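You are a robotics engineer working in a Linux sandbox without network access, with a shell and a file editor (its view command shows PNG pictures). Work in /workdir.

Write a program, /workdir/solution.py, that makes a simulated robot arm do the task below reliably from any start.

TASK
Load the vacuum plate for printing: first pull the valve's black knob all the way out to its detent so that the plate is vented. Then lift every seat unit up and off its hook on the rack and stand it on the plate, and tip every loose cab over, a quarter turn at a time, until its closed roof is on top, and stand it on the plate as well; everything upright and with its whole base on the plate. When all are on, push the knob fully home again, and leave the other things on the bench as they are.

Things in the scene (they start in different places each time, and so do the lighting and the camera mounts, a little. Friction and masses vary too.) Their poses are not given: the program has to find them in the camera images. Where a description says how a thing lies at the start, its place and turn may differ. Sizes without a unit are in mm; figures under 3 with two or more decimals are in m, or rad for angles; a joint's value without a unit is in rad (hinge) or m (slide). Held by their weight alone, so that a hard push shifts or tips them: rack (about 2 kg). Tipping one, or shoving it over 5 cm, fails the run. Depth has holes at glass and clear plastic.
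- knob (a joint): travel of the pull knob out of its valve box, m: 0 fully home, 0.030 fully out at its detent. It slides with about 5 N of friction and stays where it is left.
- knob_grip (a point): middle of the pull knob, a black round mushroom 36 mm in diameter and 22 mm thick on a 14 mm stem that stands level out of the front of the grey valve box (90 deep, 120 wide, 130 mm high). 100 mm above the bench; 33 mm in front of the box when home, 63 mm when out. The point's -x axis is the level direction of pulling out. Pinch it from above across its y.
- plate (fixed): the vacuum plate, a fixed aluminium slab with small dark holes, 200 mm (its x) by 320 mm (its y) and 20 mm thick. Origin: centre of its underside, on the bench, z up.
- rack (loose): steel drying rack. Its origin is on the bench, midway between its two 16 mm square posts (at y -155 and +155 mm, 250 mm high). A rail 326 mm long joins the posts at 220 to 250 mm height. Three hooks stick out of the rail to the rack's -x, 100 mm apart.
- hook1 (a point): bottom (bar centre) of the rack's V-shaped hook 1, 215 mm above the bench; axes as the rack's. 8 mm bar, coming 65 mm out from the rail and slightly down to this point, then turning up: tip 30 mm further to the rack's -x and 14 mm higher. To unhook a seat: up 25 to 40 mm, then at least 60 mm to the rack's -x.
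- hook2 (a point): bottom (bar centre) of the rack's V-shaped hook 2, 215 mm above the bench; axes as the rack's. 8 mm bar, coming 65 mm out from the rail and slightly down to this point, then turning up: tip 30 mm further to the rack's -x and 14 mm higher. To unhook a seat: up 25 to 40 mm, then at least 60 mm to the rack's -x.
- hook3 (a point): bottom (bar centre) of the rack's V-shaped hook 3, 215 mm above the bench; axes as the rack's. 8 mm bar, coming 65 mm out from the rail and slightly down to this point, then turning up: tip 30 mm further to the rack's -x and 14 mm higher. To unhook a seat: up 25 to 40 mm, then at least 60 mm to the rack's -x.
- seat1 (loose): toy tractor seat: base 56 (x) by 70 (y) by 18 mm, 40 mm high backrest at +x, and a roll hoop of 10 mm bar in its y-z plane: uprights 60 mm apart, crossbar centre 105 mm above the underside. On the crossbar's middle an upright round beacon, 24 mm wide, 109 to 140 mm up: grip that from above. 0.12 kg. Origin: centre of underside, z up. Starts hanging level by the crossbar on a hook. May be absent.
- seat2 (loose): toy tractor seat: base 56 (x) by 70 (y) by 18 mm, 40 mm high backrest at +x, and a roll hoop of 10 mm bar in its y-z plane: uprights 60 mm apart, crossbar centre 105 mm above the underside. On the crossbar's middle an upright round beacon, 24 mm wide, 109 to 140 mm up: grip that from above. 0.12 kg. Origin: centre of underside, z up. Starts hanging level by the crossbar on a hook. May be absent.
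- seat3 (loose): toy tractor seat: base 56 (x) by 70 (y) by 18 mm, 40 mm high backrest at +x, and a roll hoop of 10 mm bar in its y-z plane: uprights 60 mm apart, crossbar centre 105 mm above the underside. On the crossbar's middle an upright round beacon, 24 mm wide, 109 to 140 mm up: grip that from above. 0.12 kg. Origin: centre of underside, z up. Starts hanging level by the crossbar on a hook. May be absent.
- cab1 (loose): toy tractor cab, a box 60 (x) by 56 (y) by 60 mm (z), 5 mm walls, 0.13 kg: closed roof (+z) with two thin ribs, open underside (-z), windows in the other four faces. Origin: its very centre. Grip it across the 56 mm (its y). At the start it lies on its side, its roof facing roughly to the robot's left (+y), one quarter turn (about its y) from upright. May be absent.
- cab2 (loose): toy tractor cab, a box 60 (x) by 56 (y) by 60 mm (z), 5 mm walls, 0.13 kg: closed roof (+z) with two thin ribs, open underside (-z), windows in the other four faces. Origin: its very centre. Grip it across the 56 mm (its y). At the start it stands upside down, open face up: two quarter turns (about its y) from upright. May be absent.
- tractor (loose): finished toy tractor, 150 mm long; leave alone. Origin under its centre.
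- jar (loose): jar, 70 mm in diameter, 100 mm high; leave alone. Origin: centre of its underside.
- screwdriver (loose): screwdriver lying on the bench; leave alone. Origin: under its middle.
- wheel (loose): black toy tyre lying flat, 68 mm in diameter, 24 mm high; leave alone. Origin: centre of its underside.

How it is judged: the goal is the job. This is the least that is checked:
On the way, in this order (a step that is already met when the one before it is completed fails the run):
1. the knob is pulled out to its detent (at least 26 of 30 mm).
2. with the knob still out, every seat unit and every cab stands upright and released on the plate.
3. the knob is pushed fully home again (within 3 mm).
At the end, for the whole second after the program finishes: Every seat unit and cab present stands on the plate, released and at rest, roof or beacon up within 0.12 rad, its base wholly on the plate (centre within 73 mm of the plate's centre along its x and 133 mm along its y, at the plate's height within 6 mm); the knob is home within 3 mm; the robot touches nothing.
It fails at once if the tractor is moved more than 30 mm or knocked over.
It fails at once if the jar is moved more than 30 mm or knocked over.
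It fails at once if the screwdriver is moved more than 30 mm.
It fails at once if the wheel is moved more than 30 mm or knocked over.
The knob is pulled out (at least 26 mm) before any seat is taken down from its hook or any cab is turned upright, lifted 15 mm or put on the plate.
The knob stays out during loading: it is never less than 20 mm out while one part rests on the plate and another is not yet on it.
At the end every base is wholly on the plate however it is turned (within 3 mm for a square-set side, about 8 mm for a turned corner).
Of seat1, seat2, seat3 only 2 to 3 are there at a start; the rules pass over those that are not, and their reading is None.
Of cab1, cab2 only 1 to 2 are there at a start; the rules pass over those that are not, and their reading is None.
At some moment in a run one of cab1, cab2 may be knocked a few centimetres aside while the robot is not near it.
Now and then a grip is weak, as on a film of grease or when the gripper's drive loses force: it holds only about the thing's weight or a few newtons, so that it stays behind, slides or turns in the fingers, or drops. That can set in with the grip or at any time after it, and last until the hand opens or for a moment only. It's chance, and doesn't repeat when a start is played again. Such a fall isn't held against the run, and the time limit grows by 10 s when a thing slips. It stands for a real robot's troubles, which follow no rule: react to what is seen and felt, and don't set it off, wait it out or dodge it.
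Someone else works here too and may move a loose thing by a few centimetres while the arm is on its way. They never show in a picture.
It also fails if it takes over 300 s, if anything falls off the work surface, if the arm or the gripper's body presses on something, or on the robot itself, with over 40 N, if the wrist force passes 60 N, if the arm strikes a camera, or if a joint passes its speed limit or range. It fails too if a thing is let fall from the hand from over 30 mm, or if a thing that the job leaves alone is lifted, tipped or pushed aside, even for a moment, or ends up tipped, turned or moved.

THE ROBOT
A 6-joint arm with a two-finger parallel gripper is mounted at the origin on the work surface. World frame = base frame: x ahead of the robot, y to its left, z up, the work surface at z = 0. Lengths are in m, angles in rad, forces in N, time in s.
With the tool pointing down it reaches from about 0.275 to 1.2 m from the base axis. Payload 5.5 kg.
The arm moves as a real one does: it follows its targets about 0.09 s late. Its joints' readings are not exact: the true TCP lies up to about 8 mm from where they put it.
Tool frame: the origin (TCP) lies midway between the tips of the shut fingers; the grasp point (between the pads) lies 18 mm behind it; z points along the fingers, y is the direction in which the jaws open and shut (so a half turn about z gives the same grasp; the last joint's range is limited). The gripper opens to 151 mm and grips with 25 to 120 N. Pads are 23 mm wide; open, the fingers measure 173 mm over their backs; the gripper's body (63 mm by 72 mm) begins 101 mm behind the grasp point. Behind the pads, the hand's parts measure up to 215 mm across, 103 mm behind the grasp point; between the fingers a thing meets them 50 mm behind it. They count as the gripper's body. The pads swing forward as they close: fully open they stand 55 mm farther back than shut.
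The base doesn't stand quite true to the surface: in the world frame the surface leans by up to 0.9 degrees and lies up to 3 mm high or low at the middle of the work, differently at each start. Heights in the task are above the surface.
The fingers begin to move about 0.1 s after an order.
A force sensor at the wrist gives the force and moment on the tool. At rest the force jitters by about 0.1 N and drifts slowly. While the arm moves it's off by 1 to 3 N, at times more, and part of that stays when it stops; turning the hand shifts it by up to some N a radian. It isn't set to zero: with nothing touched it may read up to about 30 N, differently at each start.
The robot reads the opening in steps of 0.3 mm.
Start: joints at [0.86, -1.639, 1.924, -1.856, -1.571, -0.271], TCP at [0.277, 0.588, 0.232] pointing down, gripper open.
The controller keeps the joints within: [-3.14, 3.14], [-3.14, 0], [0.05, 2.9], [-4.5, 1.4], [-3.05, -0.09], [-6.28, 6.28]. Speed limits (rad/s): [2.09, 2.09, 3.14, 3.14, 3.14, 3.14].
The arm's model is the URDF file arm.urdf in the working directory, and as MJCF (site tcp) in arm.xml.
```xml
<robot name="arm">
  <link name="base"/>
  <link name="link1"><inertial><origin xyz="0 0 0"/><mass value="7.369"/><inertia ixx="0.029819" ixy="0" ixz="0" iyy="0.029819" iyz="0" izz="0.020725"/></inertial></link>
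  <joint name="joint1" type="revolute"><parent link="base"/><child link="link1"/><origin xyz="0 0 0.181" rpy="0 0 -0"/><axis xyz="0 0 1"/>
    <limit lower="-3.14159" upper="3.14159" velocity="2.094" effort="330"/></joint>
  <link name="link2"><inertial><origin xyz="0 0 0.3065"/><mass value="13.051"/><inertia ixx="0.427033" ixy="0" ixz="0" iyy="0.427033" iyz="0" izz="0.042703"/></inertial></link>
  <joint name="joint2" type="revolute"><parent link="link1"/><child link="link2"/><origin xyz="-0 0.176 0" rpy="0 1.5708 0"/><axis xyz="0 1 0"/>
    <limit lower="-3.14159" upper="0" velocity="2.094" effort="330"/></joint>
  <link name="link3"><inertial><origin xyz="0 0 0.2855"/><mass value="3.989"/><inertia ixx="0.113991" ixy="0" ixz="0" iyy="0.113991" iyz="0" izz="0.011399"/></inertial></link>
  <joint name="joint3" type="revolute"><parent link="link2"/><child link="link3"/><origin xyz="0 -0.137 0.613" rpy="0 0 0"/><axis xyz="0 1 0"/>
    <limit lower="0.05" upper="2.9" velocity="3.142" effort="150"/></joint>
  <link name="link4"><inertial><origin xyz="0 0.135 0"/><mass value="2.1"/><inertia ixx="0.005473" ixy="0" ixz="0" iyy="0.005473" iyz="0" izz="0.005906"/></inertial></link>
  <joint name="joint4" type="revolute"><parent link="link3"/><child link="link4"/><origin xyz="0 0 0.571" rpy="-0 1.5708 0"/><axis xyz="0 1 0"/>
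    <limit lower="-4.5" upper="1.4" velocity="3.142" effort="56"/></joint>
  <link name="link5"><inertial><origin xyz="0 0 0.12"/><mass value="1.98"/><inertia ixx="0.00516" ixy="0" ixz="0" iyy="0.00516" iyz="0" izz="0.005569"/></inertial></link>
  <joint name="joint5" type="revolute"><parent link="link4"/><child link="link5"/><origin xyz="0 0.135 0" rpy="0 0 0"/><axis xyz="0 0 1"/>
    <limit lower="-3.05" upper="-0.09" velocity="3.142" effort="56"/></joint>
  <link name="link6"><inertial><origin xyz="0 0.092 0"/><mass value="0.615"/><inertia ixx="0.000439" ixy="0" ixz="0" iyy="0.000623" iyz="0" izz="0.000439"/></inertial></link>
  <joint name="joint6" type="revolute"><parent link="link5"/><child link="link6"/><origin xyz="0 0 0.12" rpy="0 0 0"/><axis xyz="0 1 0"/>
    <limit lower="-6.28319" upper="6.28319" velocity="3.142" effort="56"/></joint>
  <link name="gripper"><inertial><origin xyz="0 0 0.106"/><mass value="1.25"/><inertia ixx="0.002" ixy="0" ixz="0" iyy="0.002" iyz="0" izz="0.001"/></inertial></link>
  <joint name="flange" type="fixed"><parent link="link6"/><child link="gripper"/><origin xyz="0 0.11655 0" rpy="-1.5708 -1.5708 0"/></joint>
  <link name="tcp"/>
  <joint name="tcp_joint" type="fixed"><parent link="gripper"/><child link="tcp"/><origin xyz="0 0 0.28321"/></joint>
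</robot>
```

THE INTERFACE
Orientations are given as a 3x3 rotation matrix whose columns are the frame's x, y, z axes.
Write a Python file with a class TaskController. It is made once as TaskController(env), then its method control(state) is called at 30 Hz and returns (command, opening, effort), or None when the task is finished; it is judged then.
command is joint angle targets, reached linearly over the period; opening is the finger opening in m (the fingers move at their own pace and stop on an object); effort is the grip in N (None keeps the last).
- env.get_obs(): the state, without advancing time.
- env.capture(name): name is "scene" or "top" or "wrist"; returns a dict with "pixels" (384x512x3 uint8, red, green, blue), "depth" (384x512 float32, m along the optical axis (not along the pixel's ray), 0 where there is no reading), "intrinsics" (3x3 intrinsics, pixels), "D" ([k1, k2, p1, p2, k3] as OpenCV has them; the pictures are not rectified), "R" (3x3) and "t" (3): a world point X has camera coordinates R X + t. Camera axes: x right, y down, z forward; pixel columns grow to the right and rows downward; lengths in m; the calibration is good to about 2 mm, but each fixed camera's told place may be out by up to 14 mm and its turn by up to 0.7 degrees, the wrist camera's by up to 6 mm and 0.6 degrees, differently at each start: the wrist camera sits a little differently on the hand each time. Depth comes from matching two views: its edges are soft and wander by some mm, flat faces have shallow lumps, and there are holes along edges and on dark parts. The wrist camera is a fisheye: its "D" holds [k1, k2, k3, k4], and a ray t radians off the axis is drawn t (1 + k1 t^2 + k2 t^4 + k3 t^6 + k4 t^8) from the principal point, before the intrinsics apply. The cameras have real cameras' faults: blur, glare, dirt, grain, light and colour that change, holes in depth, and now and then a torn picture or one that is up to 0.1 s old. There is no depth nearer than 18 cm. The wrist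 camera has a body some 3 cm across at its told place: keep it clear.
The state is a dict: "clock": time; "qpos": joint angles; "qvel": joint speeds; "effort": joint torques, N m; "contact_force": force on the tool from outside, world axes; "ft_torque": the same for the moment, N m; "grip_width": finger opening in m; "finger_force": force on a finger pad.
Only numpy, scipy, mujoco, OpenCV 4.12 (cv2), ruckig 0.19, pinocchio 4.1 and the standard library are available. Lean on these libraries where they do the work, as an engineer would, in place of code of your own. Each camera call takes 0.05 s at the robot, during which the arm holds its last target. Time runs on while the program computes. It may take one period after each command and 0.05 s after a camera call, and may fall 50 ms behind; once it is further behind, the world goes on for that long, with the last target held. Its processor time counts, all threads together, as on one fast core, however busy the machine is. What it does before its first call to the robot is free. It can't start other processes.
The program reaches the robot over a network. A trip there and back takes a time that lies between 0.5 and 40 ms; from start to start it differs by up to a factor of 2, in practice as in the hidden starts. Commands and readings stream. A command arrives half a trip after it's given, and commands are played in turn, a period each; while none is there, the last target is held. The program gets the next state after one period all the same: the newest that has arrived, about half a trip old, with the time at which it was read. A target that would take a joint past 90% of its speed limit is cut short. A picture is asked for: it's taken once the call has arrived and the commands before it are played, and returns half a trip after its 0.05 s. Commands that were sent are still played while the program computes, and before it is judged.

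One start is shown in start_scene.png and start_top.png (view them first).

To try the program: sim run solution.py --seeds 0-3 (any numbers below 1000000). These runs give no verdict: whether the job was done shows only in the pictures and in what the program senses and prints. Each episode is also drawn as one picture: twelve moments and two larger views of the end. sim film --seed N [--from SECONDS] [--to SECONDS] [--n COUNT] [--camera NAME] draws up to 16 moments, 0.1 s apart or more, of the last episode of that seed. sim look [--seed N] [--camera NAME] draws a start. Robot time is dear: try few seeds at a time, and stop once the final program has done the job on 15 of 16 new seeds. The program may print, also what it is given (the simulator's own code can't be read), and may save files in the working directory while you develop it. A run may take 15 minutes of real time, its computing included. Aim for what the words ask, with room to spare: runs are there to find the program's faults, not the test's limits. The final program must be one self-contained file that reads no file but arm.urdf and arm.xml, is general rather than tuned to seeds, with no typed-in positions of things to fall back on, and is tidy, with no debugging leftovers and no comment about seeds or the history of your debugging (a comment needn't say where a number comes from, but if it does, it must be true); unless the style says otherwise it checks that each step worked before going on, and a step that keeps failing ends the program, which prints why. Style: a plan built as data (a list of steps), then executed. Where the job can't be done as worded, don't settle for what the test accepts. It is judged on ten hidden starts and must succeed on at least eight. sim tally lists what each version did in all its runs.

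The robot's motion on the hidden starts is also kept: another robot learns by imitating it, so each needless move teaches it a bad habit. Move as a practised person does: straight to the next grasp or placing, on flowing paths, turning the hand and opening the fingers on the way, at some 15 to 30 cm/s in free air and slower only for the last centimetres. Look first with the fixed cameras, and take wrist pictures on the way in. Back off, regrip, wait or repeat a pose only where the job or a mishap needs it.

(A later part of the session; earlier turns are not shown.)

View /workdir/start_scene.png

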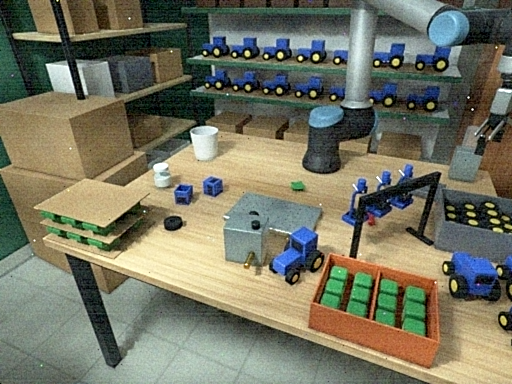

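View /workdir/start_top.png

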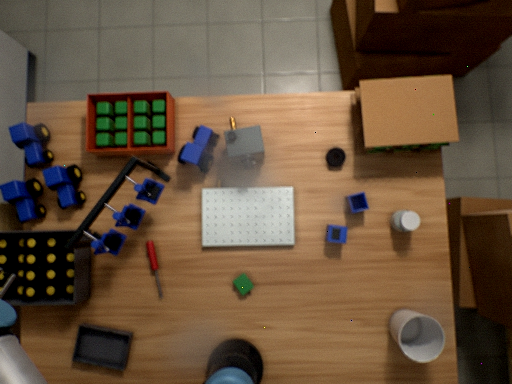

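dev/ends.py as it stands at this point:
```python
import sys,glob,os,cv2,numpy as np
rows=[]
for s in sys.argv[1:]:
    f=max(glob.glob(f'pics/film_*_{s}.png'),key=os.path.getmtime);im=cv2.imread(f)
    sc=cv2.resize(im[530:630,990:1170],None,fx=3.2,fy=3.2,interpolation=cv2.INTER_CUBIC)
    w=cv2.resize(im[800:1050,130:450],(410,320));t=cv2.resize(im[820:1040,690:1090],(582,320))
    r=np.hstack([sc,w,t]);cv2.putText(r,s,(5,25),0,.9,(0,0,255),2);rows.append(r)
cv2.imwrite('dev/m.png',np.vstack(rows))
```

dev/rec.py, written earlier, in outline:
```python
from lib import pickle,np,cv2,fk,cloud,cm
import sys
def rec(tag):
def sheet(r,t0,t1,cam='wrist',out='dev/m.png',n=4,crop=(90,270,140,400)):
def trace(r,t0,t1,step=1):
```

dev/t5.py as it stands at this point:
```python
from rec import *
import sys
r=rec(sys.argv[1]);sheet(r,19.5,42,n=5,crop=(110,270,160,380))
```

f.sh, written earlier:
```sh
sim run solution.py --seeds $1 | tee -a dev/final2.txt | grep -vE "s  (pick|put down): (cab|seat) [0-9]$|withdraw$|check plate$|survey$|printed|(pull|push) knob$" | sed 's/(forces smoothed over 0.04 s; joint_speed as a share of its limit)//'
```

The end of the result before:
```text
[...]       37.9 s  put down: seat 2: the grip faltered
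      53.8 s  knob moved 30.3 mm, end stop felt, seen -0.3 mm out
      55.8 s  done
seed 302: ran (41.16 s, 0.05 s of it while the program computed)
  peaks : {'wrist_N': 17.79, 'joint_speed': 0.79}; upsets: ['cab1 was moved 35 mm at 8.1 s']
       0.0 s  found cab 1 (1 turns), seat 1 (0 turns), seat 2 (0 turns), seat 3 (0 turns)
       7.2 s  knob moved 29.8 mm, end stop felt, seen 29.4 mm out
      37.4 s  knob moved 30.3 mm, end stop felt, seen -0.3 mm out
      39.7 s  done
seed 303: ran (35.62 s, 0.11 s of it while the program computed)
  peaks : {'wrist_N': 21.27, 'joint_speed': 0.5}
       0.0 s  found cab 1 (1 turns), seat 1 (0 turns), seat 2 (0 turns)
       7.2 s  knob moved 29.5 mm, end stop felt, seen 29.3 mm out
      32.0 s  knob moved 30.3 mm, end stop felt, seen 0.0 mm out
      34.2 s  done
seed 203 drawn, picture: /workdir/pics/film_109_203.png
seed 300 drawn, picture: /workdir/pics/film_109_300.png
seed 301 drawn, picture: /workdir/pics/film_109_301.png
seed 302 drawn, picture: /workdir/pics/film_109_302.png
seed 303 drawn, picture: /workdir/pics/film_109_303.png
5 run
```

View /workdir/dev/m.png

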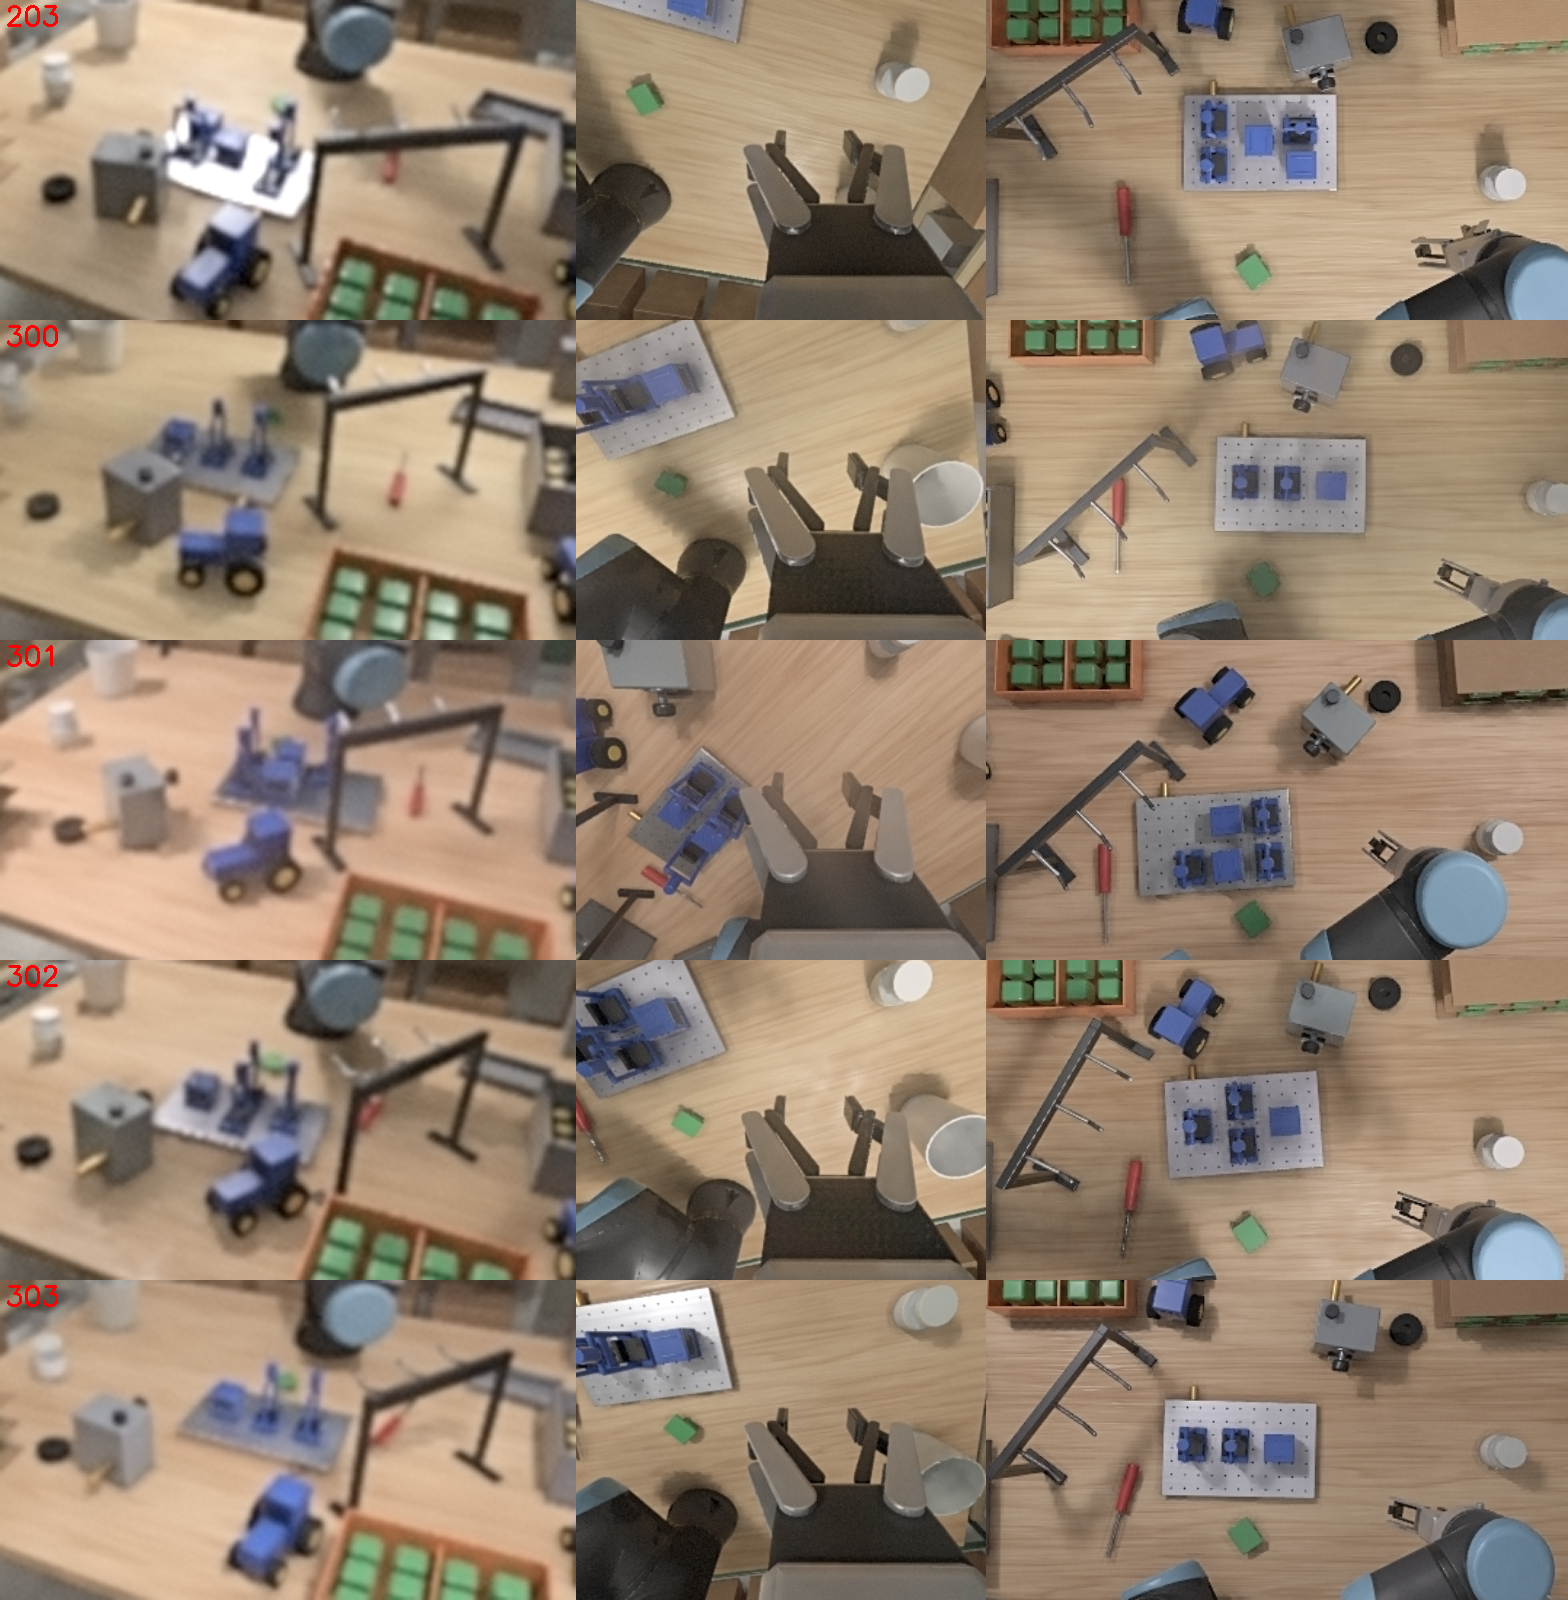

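```bash
cd /workdir; sh dev/f.sh 304-309 | grep -v drawn; python3 dev/ends.py 304 305 306 307 308 309
```

View /workdir/dev/m.png

```text
seed 304: ran (55.67 s, 0.15 s of it while the program computed)
  peaks : {'wrist_N': 20.71, 'joint_speed': 0.61}
       0.0 s  found cab 1 (2 turns), cab 2 (1 turns), seat 1 (0 turns), seat 2 (0 turns)
       7.4 s  knob moved 29.0 mm, end stop felt, seen 28.6 mm out
      13.4 s  put down: cab 1: the grip went weak
      13.4 s  find: cab 1
      13.8 s  cab 1 is at [ 0.5   -0.264  0.03 ], 2 turns from upright
      16.5 s  put down: cab 1: the grip went weak
      16.5 s  find: cab 1
      16.9 s  cab 1 is at [ 0.5   -0.265  0.03 ], 2 turns from upright
      52.0 s  knob moved 30.2 mm, end stop felt, seen 0.0 mm out
      54.2 s  done
seed 305: ran (48.7 s, 0.07 s of it while the program computed)
  peaks : {'wrist_N': 18.62, 'joint_speed': 0.69}; upsets: ['cab2 was moved 32 mm at 6.6 s', 'cab2 knocked at 21.2 s']
       0.0 s  found cab 1 (2 turns), seat 1 (0 turns), seat 2 (0 turns), seat 3 (0 turns)
       6.9 s  knob moved 29.6 mm, end stop felt, seen 29.1 mm out
      44.9 s  knob moved 30.4 mm, end stop felt, seen 0.2 mm out
      47.2 s  done
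seed 306: ran (34.78 s, 0.08 s of it while the program computed)
  peaks : {'wrist_N': 19.49, 'joint_speed': 0.63}; upsets: ['cab2 was moved 31 mm at 6.2 s']
       0.0 s  found cab 1 (2 turns), seat 1 (0 turns), seat 2 (0 turns), seat 3 (0 turns)
       7.1 s  knob moved 30.1 mm, end stop felt, seen 29.8 mm out
      17.6 s  put down: cab 1: it has turned in the fingers
      20.4 s  put down: cab 1: it has turned in the fingers
      23.3 s  put down: cab 1: it has turned in the fingers
      27.2 s  put down: cab 1: it does not stand on the plate
      30.3 s  put down: cab 1: it has turned in the fingers
      33.1 s  put down: cab 1: it has turned in the fingers
      33.5 s  giving up: 'put down: cab 1' has failed 6 times, last because it has turned in the fingers
seed 307: ran (36.48 s, 0.05 s of it while the program computed)
  peaks : {'wrist_N': 19.38, 'joint_speed': 0.54}
       0.0 s  found cab 1 (1 turns), seat 1 (0 turns), seat 2 (0 turns)
       6.9 s  knob moved 29.0 mm, end stop felt, seen 28.8 mm out
      32.7 s  knob moved 30.2 mm, end stop felt, seen 0.1 mm out
      35.0 s  done
seed 308: ran (71.45 s, 0.12 s of it while the program computed)
  peaks : {'wrist_N': 20.67, 'joint_speed': 0.82}; upsets: ['cab1 was moved 21 mm at 3.6 s', 'cab1 knocked at 52.5 s']
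       0.0 s  found cab 1 (1 turns), cab 2 (2 turns), seat 1 (0 turns), seat 2 (0 turns), seat 3 (0 turns)
       6.8 s  knob moved 29.7 mm, end stop felt, seen 29.2 mm out
      51.7 s  knob moved 30.3 mm, end stop felt, seen 0.1 mm out
      53.7 s  withdraw: cab 1 is no longer in its place on the plate
      58.2 s  knob moved 30.5 mm, end stop felt, seen 29.8 mm out
      67.9 s  knob moved 30.3 mm, end stop felt, seen -0.0 mm out
      69.9 s  done
seed 309: ran (48.88 s, 0.05 s of it while the program computed)
  peaks : {'wrist_N': 17.8, 'joint_speed': 0.61}; upsets: ['cab1 knocked at 21.6 s']
       0.0 s  found cab 1 (1 turns), seat 1 (0 turns), seat 2 (0 turns), seat 3 (0 turns)
       7.4 s  knob moved 30.0 mm, end stop felt, seen 29.3 mm out
      12.5 s  put down: cab 1: it has turned in the fingers
      16.2 s  put down: cab 1: it now needs 1 more quarter turns, not 0
      45.3 s  knob moved 30.2 mm, end stop felt, seen 0.0 mm out
      47.4 s  done
6 run
```

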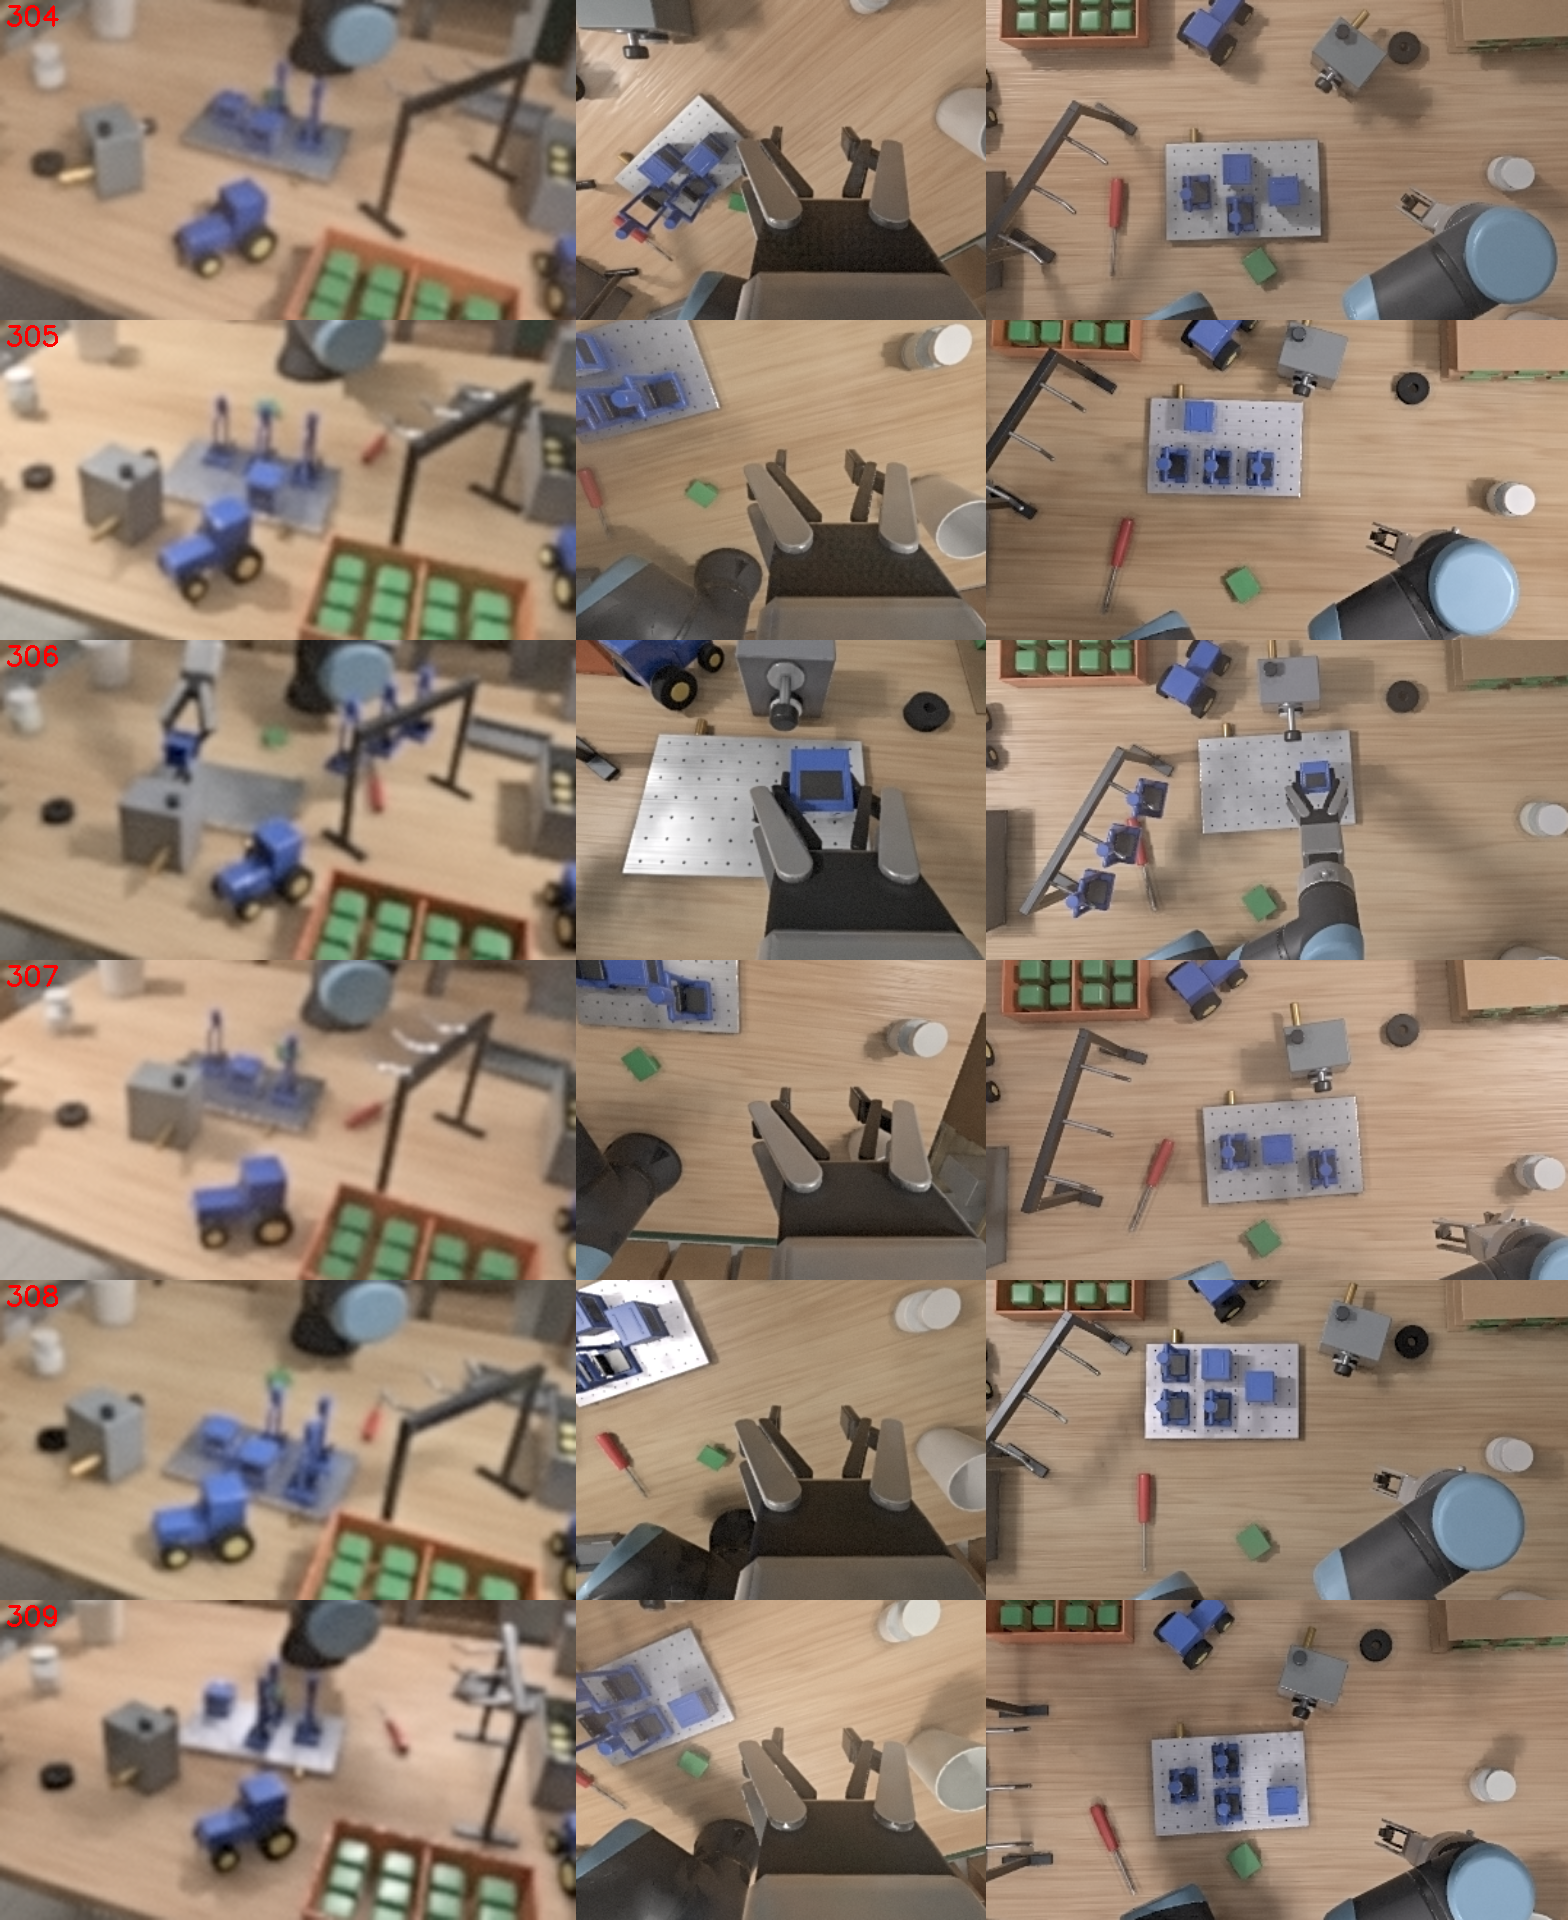

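```bash
cd /workdir; sim run dev/try.py --seeds 306,309 > dev/out.txt; grep -vE "bench|bears|review|touched|hanging|seat|knob" dev/out.txt | cut -c1-150; cat > dev/t5.py <<'E'
from rec import *
import sys
a=rec(sys.argv[1]);b=rec(sys.argv[2]);a['shots']=[s for s in a['shots'] if 14<s[1]<28]+[s for s in b['shots'] if 8<s[1]<17];sheet(a,0,42,n=5,crop=(120,270,180,360))
E
python3 dev/t5.py $(awk '/REC/{print $2}' dev/out.txt)
```

View /workdir/dev/m.png

```text
seed 306: ran (33.55 s, 0.18 s of it while the program computed)
  peaks (forces smoothed over 0.04 s; joint_speed as a share of its limit): {'wrist_N': 19.02, 'joint_speed': 0.63}; upsets: ['cab2 was moved 31 mm at
  printed:
       0.0 s  survey
              . survey cab [ 0.52 -0.39  0.03] n 219 h 0.048 b 0.52 S 0.51
       7.0 s  pick: cab 1
              . locate cab 1 0.84 n 1394 d [-0.029 -0.007  0.   ] up [-0.  0. -1.]
      10.4 s  put down: cab 1
              . grip score 0.86 n 1992 dp [-0.  0.  0.] ang [ 0.1 -0.5 -0. ]
              . place [-0.062 -0.321  0.   ] [13. 45.]
              . confirm cab 1 0.87 n 2300 d [ 0.0007 -0.0007  0.    ]
      13.1 s  pick: cab 1
      15.1 s  put down: cab 1
              . grip score 0.89 n 1909 dp [ 0.0001 -0.      0.0028] ang [89.8  5.5 -0. ]
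      17.7 s  put down: cab 1: it has turned in the fingers
      18.0 s  put down: cab 1
              . grip score 0.89 n 1982 dp [-0.      0.     -0.0001] ang [-0.2 -0.   0. ]
              . grip score 0.84 n 1996 dp [-0.     -0.      0.0002] ang [-5.9 88.5  0. ]
      20.5 s  put down: cab 1: it has turned in the fingers
      20.9 s  put down: cab 1
              . grip score 0.84 n 1995 dp [-0.0001 -0.     -0.0002] ang [-0.   0.2  0. ]
              . grip score 0.89 n 1878 dp [0.0001 0.     0.0001] ang [88.7  4.6 -0. ]
      23.3 s  put down: cab 1: it has turned in the fingers
      23.7 s  put down: cab 1
              . grip score 0.89 n 1986 dp [0.0001 0.     0.    ] ang [-0.1 -0.   0. ]
              . grip score 0.83 n 1994 dp [-0.0004  0.      0.    ] ang [-5.7 88.4  0. ]
      26.2 s  put down: cab 1: it has turned in the fingers
      26.6 s  put down: cab 1
              . grip score 0.83 n 1990 dp [ 0.0002 -0.      0.0001] ang [-0.   0.3  0. ]
              . grip score 0.88 n 1873 dp [ 0.0002  0.     -0.0001] ang [88.6  4.6 -0. ]
      29.0 s  put down: cab 1: it has turned in the fingers
      29.4 s  put down: cab 1
              . grip score 0.89 n 1988 dp [-0.0001  0.     -0.    ] ang [ 0.2  0.  -0. ]
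              . grip score 0.82 n 1998 dp [-0.0003 -0.      0.0001] ang [-5.8 88.4  0. ]
      31.9 s  put down: cab 1: it has turned in the fingers
      32.2 s  giving up: 'put down: cab 1' has failed 6 times, last because it has turned in the fingers
    WEAK [] maxcpu [(145, 23.3), (149, 17.6), (149, 29.0), (656, 0.0)]
    REC 02096498 [-0.0027  0.0027  0.0014] 3
seed 309: ran (41.83 s)
  peaks (forces smoothed over 0.04 s; joint_speed as a share of its limit): {'wrist_N': 18.06, 'joint_speed': 0.61}; upsets: ['cab1 knocked at 18.9 s'
  printed:
       0.0 s  survey
              . survey cab [ 0.48 -0.25  0.04] n 279 h 0.061 b 0.31 S 0.55
       7.1 s  pick: cab 1
              . locate cab 1 0.85 n 1578 d [-0.001  0.005  0.   ] up [0. 1. 0.]
      10.1 s  put down: cab 1
              . grip score 0.88 n 1996 dp [0.0004 0.     0.0002] ang [ 1.9  0.1 -0. ]
              . place [ 0.   -0.08  0.02] [-87.  55.]
              . confirm cab 1 0.82 n 2500 d [-0.0011 -0.0012  0.    ]
              . confirm cab 1 0.56 n 367 d [-0.0008 -0.0059  0.    ]
              . grip score 0.85 n 1500 dp [-0.0001  0.0002  0.0002] ang [0.2 0.  0.4]
              . place [0.045 0.008 0.02 ] [-87.  -0.]
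              . locate cab 1 0.60 n 402 d [-0.042 -0.029  0.   ] up [0. 0. 1.]
              . grip score 0.85 n 1493 dp [ 0.0002 -0.0002  0.0001] ang [0.1 0.  0.9]
              . place [-0.045  0.008  0.02 ] [-87.  -0.]
              . confirm cab 1 0.55 n 373 d [ 0.0001 -0.0008  0.    ]
              . grip score 0.86 n 1444 dp [-0.0004 -0.0002 -0.0002] ang [ 0.5  0.  -0.1]
              . place [0.    0.095 0.02 ] [-87.  -1.]
      33.3 s  check plate
              . confirm cab 1 0.58 n 387 d [-0.0003  0.0001  0.    ]
              . confirm cab 1 0.62 n 297 d [-0.003  -0.0034  0.    ]
      38.2 s  withdraw
              . confirm cab 1 0.53 n 410 d [ 0.0006 -0.0006  0.    ]
      40.4 s  done
    WEAK [] maxcpu [(196, 40.4), (231, 33.3), (247, 36.3), (533, 0.0)]
    REC 03723b35 [ 0.0028 -0.0014  0.0015] 8
seed 306 drawn, picture: /workdir/pics/film_117_306.png
seed 309 drawn, picture: /workdir/pics/film_117_309.png
2 run
```

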